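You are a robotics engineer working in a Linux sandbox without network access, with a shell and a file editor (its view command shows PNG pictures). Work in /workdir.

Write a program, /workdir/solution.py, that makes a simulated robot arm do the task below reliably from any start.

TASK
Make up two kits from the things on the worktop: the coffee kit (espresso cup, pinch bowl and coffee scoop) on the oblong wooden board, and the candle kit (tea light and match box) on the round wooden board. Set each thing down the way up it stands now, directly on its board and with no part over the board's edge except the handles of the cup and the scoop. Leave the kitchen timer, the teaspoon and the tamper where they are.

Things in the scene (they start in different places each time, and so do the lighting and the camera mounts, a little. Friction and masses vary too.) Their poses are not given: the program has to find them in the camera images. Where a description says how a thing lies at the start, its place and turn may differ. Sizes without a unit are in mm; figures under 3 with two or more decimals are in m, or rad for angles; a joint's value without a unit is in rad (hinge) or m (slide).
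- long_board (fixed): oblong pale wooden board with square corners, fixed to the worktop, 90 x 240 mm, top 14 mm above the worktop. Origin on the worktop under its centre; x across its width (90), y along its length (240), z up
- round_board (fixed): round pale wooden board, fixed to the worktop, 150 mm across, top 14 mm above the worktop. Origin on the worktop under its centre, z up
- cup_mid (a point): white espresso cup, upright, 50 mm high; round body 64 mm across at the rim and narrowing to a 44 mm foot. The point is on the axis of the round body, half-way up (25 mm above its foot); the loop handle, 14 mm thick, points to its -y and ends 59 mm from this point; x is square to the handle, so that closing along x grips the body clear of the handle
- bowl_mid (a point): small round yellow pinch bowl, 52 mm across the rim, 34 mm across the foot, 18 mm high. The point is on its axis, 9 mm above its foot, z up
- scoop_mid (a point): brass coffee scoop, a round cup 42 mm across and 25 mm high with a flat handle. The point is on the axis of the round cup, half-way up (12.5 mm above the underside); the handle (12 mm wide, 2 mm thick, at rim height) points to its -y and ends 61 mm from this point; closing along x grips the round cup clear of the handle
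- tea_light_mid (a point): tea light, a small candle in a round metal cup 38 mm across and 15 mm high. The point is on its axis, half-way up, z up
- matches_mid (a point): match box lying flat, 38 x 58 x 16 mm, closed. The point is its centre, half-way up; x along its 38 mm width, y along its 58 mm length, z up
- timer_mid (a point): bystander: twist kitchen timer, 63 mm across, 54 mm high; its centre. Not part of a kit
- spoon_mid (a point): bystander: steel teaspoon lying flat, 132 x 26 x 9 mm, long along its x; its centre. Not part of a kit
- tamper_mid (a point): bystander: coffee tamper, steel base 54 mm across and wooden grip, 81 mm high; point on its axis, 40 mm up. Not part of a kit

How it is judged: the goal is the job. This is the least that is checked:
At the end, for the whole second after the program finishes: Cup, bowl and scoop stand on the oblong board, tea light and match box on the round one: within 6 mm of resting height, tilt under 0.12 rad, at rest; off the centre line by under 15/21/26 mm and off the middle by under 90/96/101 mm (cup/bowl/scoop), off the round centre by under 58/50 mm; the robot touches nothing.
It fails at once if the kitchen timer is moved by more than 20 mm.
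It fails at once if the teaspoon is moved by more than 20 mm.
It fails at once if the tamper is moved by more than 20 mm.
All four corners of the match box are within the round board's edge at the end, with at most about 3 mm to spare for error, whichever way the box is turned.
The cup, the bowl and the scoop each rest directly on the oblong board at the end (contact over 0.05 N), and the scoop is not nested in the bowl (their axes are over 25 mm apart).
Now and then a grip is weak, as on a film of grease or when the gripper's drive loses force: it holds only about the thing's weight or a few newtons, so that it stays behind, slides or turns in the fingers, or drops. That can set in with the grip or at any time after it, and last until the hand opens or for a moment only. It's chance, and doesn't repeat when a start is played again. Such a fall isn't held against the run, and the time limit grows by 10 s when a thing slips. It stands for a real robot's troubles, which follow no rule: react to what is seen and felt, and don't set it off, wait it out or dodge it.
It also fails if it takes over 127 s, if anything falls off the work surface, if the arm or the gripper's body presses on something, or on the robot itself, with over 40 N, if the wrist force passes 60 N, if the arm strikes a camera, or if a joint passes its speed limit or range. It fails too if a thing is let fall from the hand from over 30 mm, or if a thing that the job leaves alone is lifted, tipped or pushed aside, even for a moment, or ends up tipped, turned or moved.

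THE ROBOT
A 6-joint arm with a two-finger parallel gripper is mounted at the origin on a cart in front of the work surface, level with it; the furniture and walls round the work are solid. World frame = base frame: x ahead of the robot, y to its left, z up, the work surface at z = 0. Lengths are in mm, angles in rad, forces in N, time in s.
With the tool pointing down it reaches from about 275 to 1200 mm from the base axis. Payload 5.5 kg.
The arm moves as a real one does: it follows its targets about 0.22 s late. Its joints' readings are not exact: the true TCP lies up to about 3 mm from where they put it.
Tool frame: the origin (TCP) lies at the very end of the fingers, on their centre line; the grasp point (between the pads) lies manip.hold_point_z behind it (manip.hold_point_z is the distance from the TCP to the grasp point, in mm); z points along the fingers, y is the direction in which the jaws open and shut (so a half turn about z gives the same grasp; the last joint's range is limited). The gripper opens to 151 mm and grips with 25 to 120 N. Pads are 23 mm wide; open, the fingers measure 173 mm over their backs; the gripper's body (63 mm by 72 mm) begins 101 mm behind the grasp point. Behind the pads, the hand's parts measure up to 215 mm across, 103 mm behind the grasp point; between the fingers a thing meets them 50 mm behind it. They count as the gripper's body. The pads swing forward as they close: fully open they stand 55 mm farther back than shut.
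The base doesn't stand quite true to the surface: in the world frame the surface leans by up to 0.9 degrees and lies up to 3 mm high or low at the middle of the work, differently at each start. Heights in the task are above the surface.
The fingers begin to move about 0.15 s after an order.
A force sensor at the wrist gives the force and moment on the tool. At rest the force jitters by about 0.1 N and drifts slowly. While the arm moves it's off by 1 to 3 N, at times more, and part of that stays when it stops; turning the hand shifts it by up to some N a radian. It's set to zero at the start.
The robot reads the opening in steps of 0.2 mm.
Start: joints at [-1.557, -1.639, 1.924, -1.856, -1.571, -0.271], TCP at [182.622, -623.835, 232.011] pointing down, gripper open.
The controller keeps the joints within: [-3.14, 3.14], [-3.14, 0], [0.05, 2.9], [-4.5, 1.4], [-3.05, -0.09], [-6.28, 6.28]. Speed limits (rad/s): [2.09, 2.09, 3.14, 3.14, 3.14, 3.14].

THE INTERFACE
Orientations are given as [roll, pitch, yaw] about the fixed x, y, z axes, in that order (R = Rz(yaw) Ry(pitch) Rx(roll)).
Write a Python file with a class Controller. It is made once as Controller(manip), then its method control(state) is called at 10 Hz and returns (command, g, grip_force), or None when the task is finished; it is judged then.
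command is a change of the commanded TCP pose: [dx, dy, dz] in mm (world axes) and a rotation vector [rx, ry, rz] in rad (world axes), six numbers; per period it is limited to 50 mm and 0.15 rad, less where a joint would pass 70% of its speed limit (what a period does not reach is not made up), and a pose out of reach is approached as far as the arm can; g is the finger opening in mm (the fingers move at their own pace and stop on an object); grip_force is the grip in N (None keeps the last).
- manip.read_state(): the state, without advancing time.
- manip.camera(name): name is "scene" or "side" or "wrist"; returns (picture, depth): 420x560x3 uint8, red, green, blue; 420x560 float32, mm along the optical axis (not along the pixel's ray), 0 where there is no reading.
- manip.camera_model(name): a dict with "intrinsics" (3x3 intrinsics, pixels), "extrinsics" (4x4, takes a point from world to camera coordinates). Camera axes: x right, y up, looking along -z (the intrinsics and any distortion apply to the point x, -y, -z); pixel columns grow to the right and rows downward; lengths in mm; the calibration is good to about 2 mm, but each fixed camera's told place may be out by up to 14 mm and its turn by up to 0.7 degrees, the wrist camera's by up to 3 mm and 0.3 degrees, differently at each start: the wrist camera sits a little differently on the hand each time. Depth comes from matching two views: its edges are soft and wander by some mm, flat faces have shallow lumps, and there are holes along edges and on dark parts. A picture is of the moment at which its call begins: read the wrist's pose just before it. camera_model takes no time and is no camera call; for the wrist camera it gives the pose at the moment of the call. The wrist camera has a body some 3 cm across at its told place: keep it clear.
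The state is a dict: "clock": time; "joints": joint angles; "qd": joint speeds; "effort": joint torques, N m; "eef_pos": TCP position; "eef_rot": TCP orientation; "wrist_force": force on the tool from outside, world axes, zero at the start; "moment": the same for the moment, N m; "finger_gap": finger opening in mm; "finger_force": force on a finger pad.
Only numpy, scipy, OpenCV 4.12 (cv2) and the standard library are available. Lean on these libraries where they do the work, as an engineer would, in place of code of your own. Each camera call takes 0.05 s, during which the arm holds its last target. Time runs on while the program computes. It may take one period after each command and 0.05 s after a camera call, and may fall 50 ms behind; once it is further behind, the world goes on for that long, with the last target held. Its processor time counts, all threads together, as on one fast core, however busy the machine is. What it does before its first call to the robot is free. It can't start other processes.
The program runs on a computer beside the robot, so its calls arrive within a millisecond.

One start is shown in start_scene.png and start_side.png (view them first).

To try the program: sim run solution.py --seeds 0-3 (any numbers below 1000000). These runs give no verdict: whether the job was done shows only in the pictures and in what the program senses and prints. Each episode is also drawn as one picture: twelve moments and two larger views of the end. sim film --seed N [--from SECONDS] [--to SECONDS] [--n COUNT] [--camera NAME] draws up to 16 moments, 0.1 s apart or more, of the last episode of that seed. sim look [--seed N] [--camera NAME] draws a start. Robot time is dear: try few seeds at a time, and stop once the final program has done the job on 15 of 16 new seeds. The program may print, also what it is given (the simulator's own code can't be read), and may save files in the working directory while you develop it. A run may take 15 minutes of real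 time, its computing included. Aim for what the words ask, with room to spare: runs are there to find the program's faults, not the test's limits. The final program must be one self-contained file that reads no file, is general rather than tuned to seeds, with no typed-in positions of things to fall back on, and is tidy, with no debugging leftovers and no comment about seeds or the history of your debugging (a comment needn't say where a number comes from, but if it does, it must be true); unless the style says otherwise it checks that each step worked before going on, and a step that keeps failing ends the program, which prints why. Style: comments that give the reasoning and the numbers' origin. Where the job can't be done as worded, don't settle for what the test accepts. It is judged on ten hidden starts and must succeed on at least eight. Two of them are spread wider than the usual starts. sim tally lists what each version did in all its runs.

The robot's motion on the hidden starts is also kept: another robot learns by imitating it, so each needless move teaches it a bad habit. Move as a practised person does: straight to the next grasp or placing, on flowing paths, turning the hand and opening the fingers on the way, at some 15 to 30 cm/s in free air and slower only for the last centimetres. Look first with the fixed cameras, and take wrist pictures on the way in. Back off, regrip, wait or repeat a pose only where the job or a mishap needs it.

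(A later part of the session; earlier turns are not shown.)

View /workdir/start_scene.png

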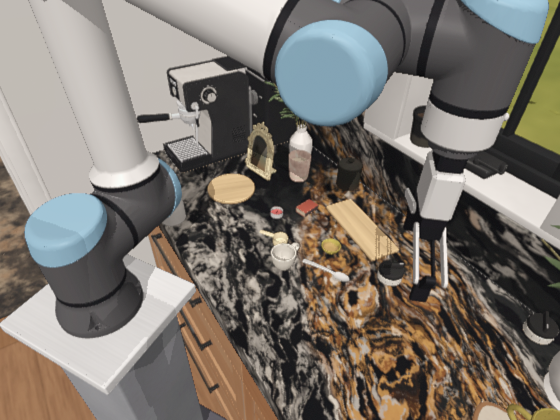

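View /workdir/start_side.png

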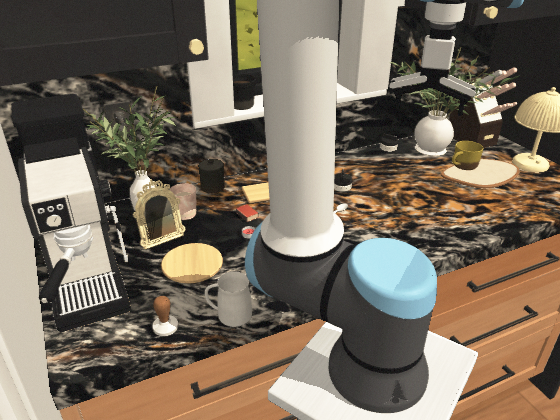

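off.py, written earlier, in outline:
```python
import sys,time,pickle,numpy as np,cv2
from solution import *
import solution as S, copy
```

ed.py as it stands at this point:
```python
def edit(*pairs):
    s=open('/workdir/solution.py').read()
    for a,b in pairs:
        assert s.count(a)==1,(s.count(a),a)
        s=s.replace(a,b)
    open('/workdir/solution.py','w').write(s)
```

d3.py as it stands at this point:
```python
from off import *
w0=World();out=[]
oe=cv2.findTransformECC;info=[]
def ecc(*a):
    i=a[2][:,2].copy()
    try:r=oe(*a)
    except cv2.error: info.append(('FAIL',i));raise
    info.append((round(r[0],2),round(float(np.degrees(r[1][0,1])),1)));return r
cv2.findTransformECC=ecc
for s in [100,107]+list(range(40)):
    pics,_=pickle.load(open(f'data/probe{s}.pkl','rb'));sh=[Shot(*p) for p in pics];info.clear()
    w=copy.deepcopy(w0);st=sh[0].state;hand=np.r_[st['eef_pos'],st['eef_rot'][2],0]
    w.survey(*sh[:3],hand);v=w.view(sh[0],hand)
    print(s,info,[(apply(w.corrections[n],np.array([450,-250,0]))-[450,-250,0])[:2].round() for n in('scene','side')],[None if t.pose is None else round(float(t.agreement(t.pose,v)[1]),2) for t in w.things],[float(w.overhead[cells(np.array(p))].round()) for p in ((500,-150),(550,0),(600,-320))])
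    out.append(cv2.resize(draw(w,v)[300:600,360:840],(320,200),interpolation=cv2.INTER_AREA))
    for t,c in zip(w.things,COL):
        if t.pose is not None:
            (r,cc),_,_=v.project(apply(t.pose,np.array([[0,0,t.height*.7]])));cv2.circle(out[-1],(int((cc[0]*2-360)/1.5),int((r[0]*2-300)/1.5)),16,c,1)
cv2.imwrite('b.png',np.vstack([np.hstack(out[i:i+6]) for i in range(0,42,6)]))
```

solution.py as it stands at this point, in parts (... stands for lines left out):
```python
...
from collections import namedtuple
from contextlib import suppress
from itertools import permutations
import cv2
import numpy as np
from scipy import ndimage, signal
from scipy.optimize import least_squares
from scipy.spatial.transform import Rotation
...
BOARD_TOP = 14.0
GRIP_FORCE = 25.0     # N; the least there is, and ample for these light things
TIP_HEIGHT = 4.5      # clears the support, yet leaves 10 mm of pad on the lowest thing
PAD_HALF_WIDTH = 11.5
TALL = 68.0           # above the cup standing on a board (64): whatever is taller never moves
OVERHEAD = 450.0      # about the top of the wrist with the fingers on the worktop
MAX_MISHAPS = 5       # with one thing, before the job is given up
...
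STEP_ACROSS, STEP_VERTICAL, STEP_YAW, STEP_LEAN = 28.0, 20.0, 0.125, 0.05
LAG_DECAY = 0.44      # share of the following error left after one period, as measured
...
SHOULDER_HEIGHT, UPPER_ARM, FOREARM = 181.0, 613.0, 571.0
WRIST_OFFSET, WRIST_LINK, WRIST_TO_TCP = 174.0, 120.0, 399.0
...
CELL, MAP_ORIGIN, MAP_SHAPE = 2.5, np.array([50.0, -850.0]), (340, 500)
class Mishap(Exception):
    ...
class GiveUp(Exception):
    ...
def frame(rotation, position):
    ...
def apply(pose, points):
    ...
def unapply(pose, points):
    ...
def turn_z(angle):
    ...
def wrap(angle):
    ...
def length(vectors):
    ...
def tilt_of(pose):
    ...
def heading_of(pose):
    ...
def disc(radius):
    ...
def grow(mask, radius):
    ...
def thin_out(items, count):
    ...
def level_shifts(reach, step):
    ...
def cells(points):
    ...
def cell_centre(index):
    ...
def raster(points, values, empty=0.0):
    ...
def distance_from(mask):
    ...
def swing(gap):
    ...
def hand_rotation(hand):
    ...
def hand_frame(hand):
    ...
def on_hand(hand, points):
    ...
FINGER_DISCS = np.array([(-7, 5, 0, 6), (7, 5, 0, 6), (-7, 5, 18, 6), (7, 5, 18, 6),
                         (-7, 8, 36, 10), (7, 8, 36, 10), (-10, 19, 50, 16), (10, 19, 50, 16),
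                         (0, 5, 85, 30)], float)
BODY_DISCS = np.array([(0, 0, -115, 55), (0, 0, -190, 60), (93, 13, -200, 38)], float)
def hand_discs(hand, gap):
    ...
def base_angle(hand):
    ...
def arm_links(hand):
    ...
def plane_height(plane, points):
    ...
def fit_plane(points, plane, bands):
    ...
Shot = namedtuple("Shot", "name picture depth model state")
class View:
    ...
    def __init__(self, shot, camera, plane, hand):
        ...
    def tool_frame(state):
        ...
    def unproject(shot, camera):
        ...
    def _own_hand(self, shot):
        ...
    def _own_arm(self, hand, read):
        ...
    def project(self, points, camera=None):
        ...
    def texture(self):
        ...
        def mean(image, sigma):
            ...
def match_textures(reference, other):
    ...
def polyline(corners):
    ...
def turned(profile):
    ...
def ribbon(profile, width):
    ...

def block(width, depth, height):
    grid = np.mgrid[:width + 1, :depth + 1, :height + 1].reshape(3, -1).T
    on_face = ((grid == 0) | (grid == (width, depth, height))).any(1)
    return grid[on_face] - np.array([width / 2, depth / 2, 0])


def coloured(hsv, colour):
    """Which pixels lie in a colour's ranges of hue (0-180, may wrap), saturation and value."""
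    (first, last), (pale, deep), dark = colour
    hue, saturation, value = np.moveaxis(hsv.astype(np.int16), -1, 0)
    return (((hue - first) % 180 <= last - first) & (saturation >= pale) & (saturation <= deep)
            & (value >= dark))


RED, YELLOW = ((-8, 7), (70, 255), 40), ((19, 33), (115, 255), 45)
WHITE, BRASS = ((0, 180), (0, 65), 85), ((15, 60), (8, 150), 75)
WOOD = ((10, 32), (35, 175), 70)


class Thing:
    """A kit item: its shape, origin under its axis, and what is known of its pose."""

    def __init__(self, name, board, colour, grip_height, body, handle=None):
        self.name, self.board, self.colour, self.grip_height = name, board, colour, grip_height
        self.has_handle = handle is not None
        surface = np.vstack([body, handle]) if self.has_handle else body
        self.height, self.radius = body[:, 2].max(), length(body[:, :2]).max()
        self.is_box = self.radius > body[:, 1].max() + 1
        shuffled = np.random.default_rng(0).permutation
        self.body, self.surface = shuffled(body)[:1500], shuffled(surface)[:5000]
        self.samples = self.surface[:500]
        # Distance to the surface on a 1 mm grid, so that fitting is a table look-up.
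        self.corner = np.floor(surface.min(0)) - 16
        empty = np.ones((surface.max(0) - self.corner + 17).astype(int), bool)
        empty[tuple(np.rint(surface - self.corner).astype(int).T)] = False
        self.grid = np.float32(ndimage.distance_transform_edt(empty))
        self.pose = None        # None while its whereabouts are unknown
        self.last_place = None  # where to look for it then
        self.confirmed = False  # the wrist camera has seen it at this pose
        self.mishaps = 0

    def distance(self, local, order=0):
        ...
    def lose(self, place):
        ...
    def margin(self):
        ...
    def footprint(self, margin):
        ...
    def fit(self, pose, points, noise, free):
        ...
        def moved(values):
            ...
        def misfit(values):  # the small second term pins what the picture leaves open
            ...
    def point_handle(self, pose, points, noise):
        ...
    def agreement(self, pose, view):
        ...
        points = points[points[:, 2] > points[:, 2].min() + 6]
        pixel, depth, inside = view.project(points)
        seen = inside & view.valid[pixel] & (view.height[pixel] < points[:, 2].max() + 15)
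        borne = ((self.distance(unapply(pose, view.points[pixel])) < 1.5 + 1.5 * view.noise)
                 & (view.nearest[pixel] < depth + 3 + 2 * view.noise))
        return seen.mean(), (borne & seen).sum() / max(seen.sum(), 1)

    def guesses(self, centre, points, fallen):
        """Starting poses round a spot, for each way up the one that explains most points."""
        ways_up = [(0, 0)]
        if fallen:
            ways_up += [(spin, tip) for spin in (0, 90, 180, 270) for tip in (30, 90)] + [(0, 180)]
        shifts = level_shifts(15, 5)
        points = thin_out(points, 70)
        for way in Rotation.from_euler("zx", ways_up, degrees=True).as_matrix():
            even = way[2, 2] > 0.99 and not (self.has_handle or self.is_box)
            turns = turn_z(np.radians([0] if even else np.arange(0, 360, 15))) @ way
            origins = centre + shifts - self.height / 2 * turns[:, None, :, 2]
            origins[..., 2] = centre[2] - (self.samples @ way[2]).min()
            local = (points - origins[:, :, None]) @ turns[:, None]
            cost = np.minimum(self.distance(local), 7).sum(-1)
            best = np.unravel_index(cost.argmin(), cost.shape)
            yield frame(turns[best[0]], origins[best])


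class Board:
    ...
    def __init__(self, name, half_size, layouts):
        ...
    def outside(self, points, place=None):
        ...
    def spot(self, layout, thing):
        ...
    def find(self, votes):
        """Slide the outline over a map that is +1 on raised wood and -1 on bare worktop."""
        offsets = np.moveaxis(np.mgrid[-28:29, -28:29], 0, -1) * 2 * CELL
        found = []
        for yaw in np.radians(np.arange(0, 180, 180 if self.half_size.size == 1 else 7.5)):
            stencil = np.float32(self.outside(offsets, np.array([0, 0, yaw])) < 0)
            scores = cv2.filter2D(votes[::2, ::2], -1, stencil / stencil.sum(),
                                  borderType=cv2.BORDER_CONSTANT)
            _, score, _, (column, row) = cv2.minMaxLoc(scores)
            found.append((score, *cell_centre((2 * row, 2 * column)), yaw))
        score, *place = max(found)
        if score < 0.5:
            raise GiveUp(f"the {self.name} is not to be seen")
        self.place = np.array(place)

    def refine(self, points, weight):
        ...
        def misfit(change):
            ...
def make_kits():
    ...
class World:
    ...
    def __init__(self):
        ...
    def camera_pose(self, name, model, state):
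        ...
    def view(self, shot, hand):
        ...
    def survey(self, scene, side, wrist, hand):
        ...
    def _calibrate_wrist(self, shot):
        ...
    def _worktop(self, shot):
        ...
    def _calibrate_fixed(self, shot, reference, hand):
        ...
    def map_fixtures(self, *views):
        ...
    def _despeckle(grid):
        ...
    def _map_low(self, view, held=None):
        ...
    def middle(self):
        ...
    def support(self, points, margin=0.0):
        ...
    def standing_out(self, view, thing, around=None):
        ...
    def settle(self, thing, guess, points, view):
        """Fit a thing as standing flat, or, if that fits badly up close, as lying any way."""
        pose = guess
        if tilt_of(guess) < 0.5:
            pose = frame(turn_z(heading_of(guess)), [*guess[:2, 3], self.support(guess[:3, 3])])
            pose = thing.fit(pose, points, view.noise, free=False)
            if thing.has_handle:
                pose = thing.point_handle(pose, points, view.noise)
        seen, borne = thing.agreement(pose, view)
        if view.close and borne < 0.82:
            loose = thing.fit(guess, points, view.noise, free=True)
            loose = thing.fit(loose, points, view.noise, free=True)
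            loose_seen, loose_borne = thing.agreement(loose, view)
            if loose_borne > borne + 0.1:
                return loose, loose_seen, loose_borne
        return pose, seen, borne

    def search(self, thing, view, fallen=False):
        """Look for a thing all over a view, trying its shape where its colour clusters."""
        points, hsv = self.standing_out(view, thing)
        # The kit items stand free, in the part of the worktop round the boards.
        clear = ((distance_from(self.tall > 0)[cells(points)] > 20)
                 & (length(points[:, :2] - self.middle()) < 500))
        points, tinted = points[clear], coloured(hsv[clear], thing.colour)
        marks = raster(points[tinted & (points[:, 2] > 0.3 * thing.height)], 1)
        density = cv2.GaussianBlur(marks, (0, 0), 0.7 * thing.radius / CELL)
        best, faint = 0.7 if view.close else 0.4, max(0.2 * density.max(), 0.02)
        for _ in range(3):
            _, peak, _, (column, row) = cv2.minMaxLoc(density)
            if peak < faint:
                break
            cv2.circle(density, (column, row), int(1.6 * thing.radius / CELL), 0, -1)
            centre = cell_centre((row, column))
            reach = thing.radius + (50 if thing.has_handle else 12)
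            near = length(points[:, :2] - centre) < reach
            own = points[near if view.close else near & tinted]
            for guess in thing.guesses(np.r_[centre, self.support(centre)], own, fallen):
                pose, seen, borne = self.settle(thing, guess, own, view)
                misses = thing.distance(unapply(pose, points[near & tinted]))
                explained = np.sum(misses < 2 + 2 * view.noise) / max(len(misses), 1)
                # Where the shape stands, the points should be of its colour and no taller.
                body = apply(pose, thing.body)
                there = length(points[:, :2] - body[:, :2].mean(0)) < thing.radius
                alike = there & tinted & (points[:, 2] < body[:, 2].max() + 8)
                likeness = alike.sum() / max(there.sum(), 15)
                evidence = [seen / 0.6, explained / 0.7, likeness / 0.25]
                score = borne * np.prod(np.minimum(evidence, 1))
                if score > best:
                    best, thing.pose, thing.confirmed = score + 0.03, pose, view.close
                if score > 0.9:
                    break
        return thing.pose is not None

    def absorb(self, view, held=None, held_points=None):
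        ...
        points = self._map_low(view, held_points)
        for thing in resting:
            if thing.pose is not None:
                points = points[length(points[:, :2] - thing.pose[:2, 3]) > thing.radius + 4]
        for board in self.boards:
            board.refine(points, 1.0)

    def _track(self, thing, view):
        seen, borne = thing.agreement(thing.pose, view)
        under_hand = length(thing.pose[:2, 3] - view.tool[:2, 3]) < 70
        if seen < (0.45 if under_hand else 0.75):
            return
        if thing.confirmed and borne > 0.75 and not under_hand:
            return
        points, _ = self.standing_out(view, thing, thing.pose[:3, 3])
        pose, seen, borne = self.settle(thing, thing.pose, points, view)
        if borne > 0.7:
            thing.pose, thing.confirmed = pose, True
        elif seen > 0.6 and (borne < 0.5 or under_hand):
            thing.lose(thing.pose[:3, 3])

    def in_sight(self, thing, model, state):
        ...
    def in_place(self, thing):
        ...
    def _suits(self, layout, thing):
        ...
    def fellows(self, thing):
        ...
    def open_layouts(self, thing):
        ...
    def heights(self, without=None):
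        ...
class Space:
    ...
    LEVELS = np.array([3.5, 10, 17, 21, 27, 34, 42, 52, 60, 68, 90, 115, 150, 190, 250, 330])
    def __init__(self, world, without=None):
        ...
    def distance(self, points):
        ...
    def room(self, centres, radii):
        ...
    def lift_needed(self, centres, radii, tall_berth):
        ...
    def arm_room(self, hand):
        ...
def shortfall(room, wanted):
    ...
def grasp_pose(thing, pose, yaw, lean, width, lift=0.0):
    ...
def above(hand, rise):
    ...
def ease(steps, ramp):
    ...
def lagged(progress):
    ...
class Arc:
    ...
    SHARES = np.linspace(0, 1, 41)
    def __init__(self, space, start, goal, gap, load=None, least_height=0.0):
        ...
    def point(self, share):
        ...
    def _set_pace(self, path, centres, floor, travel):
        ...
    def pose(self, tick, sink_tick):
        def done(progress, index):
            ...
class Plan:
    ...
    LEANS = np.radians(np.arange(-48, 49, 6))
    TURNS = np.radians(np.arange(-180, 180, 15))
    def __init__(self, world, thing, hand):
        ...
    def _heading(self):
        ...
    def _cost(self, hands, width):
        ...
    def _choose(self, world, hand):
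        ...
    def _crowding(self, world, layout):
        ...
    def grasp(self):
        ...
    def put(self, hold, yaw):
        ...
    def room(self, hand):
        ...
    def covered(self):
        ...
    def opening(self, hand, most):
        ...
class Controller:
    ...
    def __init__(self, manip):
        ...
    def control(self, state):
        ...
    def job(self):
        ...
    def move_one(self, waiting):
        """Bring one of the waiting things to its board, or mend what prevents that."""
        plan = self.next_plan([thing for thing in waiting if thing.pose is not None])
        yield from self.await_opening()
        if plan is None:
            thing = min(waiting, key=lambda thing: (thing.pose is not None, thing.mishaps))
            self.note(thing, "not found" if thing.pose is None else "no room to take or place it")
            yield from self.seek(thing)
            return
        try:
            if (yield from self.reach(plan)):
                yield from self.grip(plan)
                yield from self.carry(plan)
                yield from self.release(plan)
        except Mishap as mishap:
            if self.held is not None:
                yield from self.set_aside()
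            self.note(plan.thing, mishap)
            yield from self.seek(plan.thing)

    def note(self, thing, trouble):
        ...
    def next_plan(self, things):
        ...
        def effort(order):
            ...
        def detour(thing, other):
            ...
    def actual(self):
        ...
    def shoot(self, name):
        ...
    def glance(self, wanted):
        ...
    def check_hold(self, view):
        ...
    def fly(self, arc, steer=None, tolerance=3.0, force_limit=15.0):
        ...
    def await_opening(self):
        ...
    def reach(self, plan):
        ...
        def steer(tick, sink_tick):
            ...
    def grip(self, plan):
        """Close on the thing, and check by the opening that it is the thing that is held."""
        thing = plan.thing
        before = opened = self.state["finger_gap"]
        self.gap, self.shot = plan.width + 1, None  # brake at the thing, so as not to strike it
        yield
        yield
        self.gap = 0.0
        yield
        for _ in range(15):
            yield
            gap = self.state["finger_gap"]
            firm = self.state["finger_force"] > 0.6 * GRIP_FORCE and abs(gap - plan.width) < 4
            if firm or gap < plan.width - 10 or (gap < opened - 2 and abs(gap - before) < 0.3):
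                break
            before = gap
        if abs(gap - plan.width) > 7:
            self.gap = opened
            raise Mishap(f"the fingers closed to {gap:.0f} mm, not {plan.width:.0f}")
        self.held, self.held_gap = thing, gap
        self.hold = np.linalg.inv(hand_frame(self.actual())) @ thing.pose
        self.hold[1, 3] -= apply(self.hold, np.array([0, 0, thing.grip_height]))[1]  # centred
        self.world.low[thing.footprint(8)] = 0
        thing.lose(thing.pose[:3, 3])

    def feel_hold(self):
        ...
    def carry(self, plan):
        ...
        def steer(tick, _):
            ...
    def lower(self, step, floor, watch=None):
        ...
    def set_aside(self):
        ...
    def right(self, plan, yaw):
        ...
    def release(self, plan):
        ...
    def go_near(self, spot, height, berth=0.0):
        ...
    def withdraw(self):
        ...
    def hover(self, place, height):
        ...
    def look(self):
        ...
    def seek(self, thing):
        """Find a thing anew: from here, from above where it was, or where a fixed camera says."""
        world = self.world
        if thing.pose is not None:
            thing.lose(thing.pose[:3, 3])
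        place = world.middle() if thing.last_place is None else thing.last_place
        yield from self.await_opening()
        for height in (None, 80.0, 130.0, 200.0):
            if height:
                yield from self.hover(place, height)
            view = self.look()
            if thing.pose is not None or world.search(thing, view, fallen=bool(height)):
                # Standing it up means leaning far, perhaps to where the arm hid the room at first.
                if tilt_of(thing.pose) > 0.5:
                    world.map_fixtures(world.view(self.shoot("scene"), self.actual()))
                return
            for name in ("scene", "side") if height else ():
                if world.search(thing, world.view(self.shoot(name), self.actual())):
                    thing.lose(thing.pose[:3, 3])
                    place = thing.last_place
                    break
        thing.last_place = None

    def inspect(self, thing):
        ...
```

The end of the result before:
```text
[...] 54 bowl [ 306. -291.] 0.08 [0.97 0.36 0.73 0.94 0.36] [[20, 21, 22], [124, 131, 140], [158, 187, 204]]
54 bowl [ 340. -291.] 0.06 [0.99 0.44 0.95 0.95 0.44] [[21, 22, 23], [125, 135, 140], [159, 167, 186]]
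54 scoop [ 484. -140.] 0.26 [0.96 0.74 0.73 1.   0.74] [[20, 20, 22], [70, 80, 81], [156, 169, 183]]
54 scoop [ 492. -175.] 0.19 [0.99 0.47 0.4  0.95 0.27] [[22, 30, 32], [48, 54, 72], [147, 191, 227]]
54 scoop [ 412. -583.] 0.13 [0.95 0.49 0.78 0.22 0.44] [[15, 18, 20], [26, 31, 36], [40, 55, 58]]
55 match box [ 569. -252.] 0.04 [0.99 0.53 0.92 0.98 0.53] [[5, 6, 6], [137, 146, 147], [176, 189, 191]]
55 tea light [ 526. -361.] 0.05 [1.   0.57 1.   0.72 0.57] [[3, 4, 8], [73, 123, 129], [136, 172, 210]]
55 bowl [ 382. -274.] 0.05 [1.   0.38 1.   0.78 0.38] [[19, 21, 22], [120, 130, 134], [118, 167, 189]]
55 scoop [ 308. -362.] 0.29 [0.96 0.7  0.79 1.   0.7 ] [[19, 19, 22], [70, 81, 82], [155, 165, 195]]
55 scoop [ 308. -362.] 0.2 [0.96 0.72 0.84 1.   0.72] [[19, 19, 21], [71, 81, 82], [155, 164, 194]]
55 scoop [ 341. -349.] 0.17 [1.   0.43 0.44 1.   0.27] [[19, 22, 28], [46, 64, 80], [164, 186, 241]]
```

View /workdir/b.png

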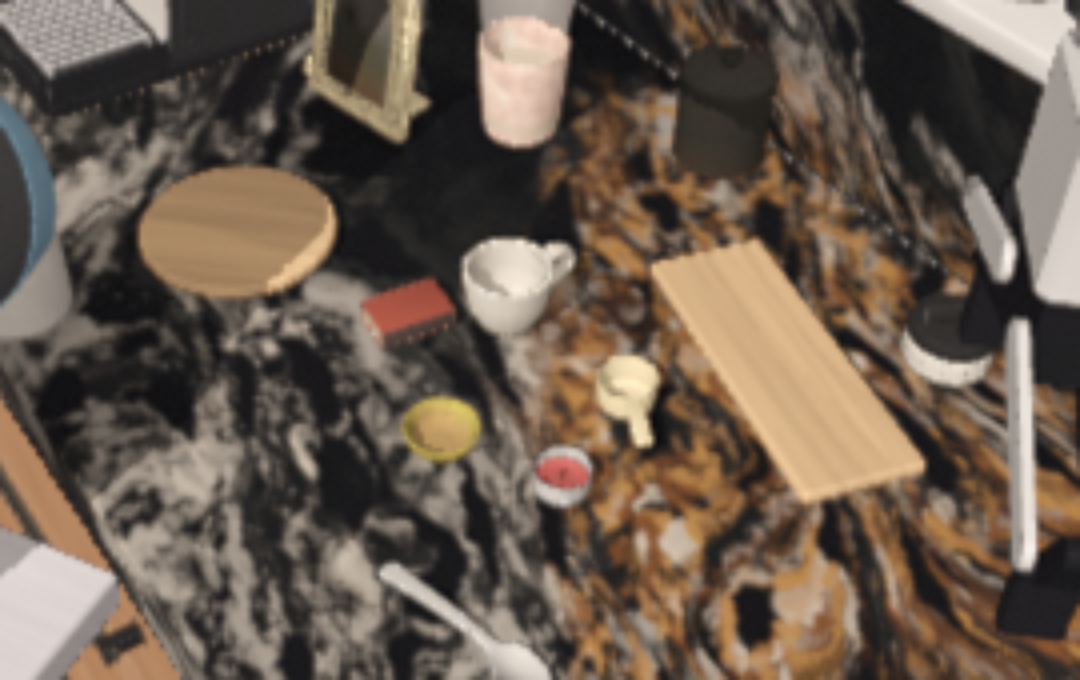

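```bash
cd /workdir; grep -c may_tilt solution.py; cat > d6.py <<'E'
from off import *
w0=World();S={t.name:[] for t in w0.things}
for s in (14,15,16,17,101,205):
    P,L,ev=pickle.load(open(f'data/run{s}.pkl','rb'));sh=[Shot(p[0],cv2.imdecode(p[1],1),np.float32(p[2]/20),p[3],p[4]) for p in P]
    w=copy.deepcopy(w0);st=sh[0].state;hand=np.r_[st['eef_pos'],st['eef_rot'][2],0];w.survey(*sh[:3],hand)
    for i in range(3,len(sh)-1):
        if sh[i].name!='wrist':continue
        v=w.view(sh[i],hand);w.plane=v.plane
        for t in w.things:t.pose=P[i+1][5][t.name]
        for t in w.things:
            if t.pose is None:continue
            se,bo=t.agreement(t.pose,v)
            if se<.5 or bo<.7:continue
            p,h=w.standing_out(v,t,t.pose[:3,3]);b=apply(t.pose,t.body);th=length(p[:,:2]-b[:,:2].mean(0))<t.radius
            S[t.name].append((round((coloured(h[th],t.colour)&(p[th,2]<b[:,2].max()+8)).mean(),2).item(),s,round(tilt_of(t.pose).item(),1),np.median(h[th],0).tolist()))
for k,v in S.items():v.sort();print(k,len(v),np.percentile([x[0] for x in v],[10,25,50]),v[:6])
E
python3 d6.py
```

```text
0
cup 88 [0.36 0.52 0.92] [(0.28, 17, 0.0, [19.0, 70.0, 134.0]), (0.29, 17, 0.0, [19.0, 69.0, 137.0]), (0.29, 17, 0.0, [19.0, 70.0, 192.0]), (0.3, 17, 0.0, [19.0, 70.0, 138.0]), (0.32, 17, 0.0, [19.0, 69.0, 184.0]), (0.33, 17, 0.0, [19.0, 70.0, 175.0])]
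match box 79 [0.58 0.72 0.8 ] [(0.32, 15, 0.0, [8.0, 161.0, 210.0]), (0.35, 15, 0.0, [9.0, 132.0, 126.0]), (0.4, 15, 0.0, [9.0, 155.5, 232.0]), (0.42, 15, 0.0, [8.0, 154.0, 127.0]), (0.46, 15, 0.0, [8.0, 155.0, 167.5]), (0.52, 15, 0.0, [7.0, 174.0, 209.0])]
tea light 92 [0.67 0.73 0.83] [(0.0, 15, 1.0, [16.0, 49.0, 66.0]), (0.0, 15, 1.0, [17.0, 45.0, 64.0]), (0.51, 14, 0.0, [6.0, 103.0, 181.0]), (0.58, 14, 0.0, [4.0, 142.5, 191.5]), (0.6, 15, 0.0, [5.0, 142.0, 201.5]), (0.6, 17, 0.0, [5.0, 152.0, 178.0])]
bowl 82 [0.8  0.88 0.93] [(0.67, 17, 0.0, [21.0, 187.0, 145.0]), (0.71, 14, 0.0, [21.0, 180.0, 178.0]), (0.72, 14, 0.0, [21.0, 174.0, 142.0]), (0.73, 14, 0.0, [20.0, 180.0, 184.0]), (0.77, 14, 0.0, [21.0, 160.0, 144.0]), (0.77, 14, 0.0, [22.0, 164.0, 153.0])]
scoop 102 [0.95 0.97 0.98] [(0.26, 205, 1.0, [17.0, 29.0, 63.0]), (0.37, 205, 1.0, [19.0, 30.0, 66.0]), (0.89, 15, 0.0, [25.0, 82.0, 145.0]), (0.92, 17, 0.0, [20.0, 118.0, 159.0]), (0.92, 17, 0.0, [20.0, 118.0, 161.0]), (0.94, 17, 0.0, [21.0, 117.0, 190.0])]
```

```bash
cd /workdir; python3 - <<'E'
from ed import edit
s=open('solution.py').read()
def between(a,b): return s[s.index(a):s.index(b)]
edit(
(between('def coloured','class Thing'),'''# Ranges of hue (0-180, may wrap) and saturation, the least value, and the share of a thing's
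# pixels that should lie in them; read off scene and wrist pictures under varied lighting.
Colour = namedtuple("Colour", "hue saturation value share")
RED, YELLOW = Colour((-8, 10), (70, 255), 40, 0.3), Colour((18, 33), (115, 255), 45, 0.55)
WHITE, BRASS = Colour((0, 180), (0, 90), 80, 0.6), Colour((15, 60), (8, 150), 75, 0.85)
WOOD = Colour((10, 32), (35, 175), 70, 0.5)


def coloured(hsv, colour):
    (first, last), (pale, deep) = colour.hue, colour.saturation
    hue, saturation, value = np.moveaxis(hsv.astype(np.int16), -1, 0)
    return (((hue - first) % 180 <= last - first) & (saturation >= pale) & (saturation <= deep)
            & (value >= colour.value))


'''),
('if score < 0.5:','if score < WOOD.share:'),
('''        self.mishaps = 0
''','''        self.may_tilt = False   # it stands upright until it is handled or perhaps knocked
        self.mishaps = 0
'''),
('''    def guesses(self''','''    def likeness(self, pose, points, hsv):
        """From 0 to 1, how far the points where the shape stands are of its colour and no taller.

        Shape alone is not enough: part of a bystander can pass for a small round thing."""
        body = apply(pose, self.body)
        there = length(points[:, :2] - body[:, :2].mean(0)) < self.radius
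        alike = coloured(hsv[there], self.colour) & (points[there, 2] < body[:, 2].max() + 8)
        return min(alike.sum() / max(there.sum(), 15) / self.colour.share, 1) ** 2

    def guesses(self'''),
(between('                # Where the shape stands, the','                if score > best'),'''                score = (borne * min(seen / 0.6, 1) * min(explained / 0.7, 1)
                         * thing.likeness(pose, points, hsv))
'''),
('''        points, tinted = points[clear], coloured(hsv[clear], thing.colour)
''','''        points, hsv = points[clear], hsv[clear]
        tinted = coloured(hsv, thing.colour)
'''),
('if view.close and borne < 0.82:','if view.close and thing.may_tilt and borne < 0.82:'),
('''        points, _ = self.standing_out(view, thing, thing.pose[:3, 3])
        pose, seen, borne = self.settle(thing, thing.pose, points, view)
''','''        points, hsv = self.standing_out(view, thing, thing.pose[:3, 3])
        pose, seen, borne = self.settle(thing, thing.pose, points, view)
        if tilt_of(pose) > 0.1:
            borne *= thing.likeness(pose, points, hsv)
'''),
('''    def _track(self, thing, view):
''','''    def _track(self, thing, view):
        """Confirm and refine a thing's pose, or drop it if the view plainly shows otherwise."""
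'''),
('''            if thing.pose is not None or world.search(thing, view, fallen=bool(height)):
''','''            if thing.pose is None and thing.may_tilt and height:
                world.search(thing, view, fallen=True)
            if thing.pose is not None:
'''),
('self.held, self.held_gap = thing, gap','self.held, self.held_gap, thing.may_tilt = thing, gap, True'),
('''        except Mishap as mishap:
''','''        except Mishap as mishap:
            for thing in self.world.things:
                thing.may_tilt |= thing.confirmed
'''))
E
sed -i 's/\[100,107\]+list(range(40))/[100,107,205]+list(range(56))/; s/^cv2.imwrite(.b.png.*/out.append(out[0]*0);cv2.imwrite("b.png",np.vstack([np.hstack(out[i:i+6]) for i in range(0,60,6)]))/' d3.py; python3 d3.py | sed 's/array//g' > o3.txt; wc -l o3.txt; grep -e FAIL -e None o3.txt; python3 d6.py | cut -c1-200; awk 'length>100' solution.py
```

View /workdir/b.png

```text
59 o3.txt
cup 88 [0.96 0.97 0.98] [(0.84, 15, 0.0, [19.0, 64.0, 139.0]), (0.91, 15, 0.0, [19.0, 60.0, 140.0]), (0.92, 17, 0.0, [20.0, 66.0, 191.0]), (0.94, 17, 0.0, [19.0, 69.0, 134.0]), (0.95, 15, 0.0, [19.0, 
match box 79 [0.71 0.8  0.88] [(0.57, 15, 0.0, [9.0, 155.5, 232.0]), (0.58, 15, 0.0, [8.0, 155.0, 167.5]), (0.6, 15, 0.0, [9.0, 132.0, 121.0]), (0.63, 15, 0.0, [8.0, 161.0, 210.0]), (0.68, 15, 0.0, [7
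tea light 92 [0.69 0.75 0.85] [(0.0, 15, 1.0, [17.0, 45.0, 64.0]), (0.01, 15, 1.0, [16.0, 49.0, 66.0]), (0.52, 14, 0.0, [6.0, 103.0, 181.0]), (0.59, 14, 0.0, [4.0, 142.5, 191.5]), (0.63, 17, 0.0, [5.0
bowl 82 [0.95 0.97 0.98] [(0.78, 17, 0.0, [21.0, 187.0, 145.0]), (0.83, 14, 0.0, [21.0, 174.0, 142.0]), (0.84, 14, 0.0, [20.0, 180.0, 184.0]), (0.85, 14, 0.0, [21.0, 180.0, 178.0]), (0.9, 14, 0.0, [21
scoop 102 [0.95 0.97 0.98] [(0.26, 205, 1.0, [17.0, 29.0, 63.0]), (0.37, 205, 1.0, [19.0, 30.0, 66.0]), (0.89, 15, 0.0, [25.0, 82.0, 145.0]), (0.92, 17, 0.0, [20.0, 118.0, 159.0]), (0.92, 17, 0.0, [20
```

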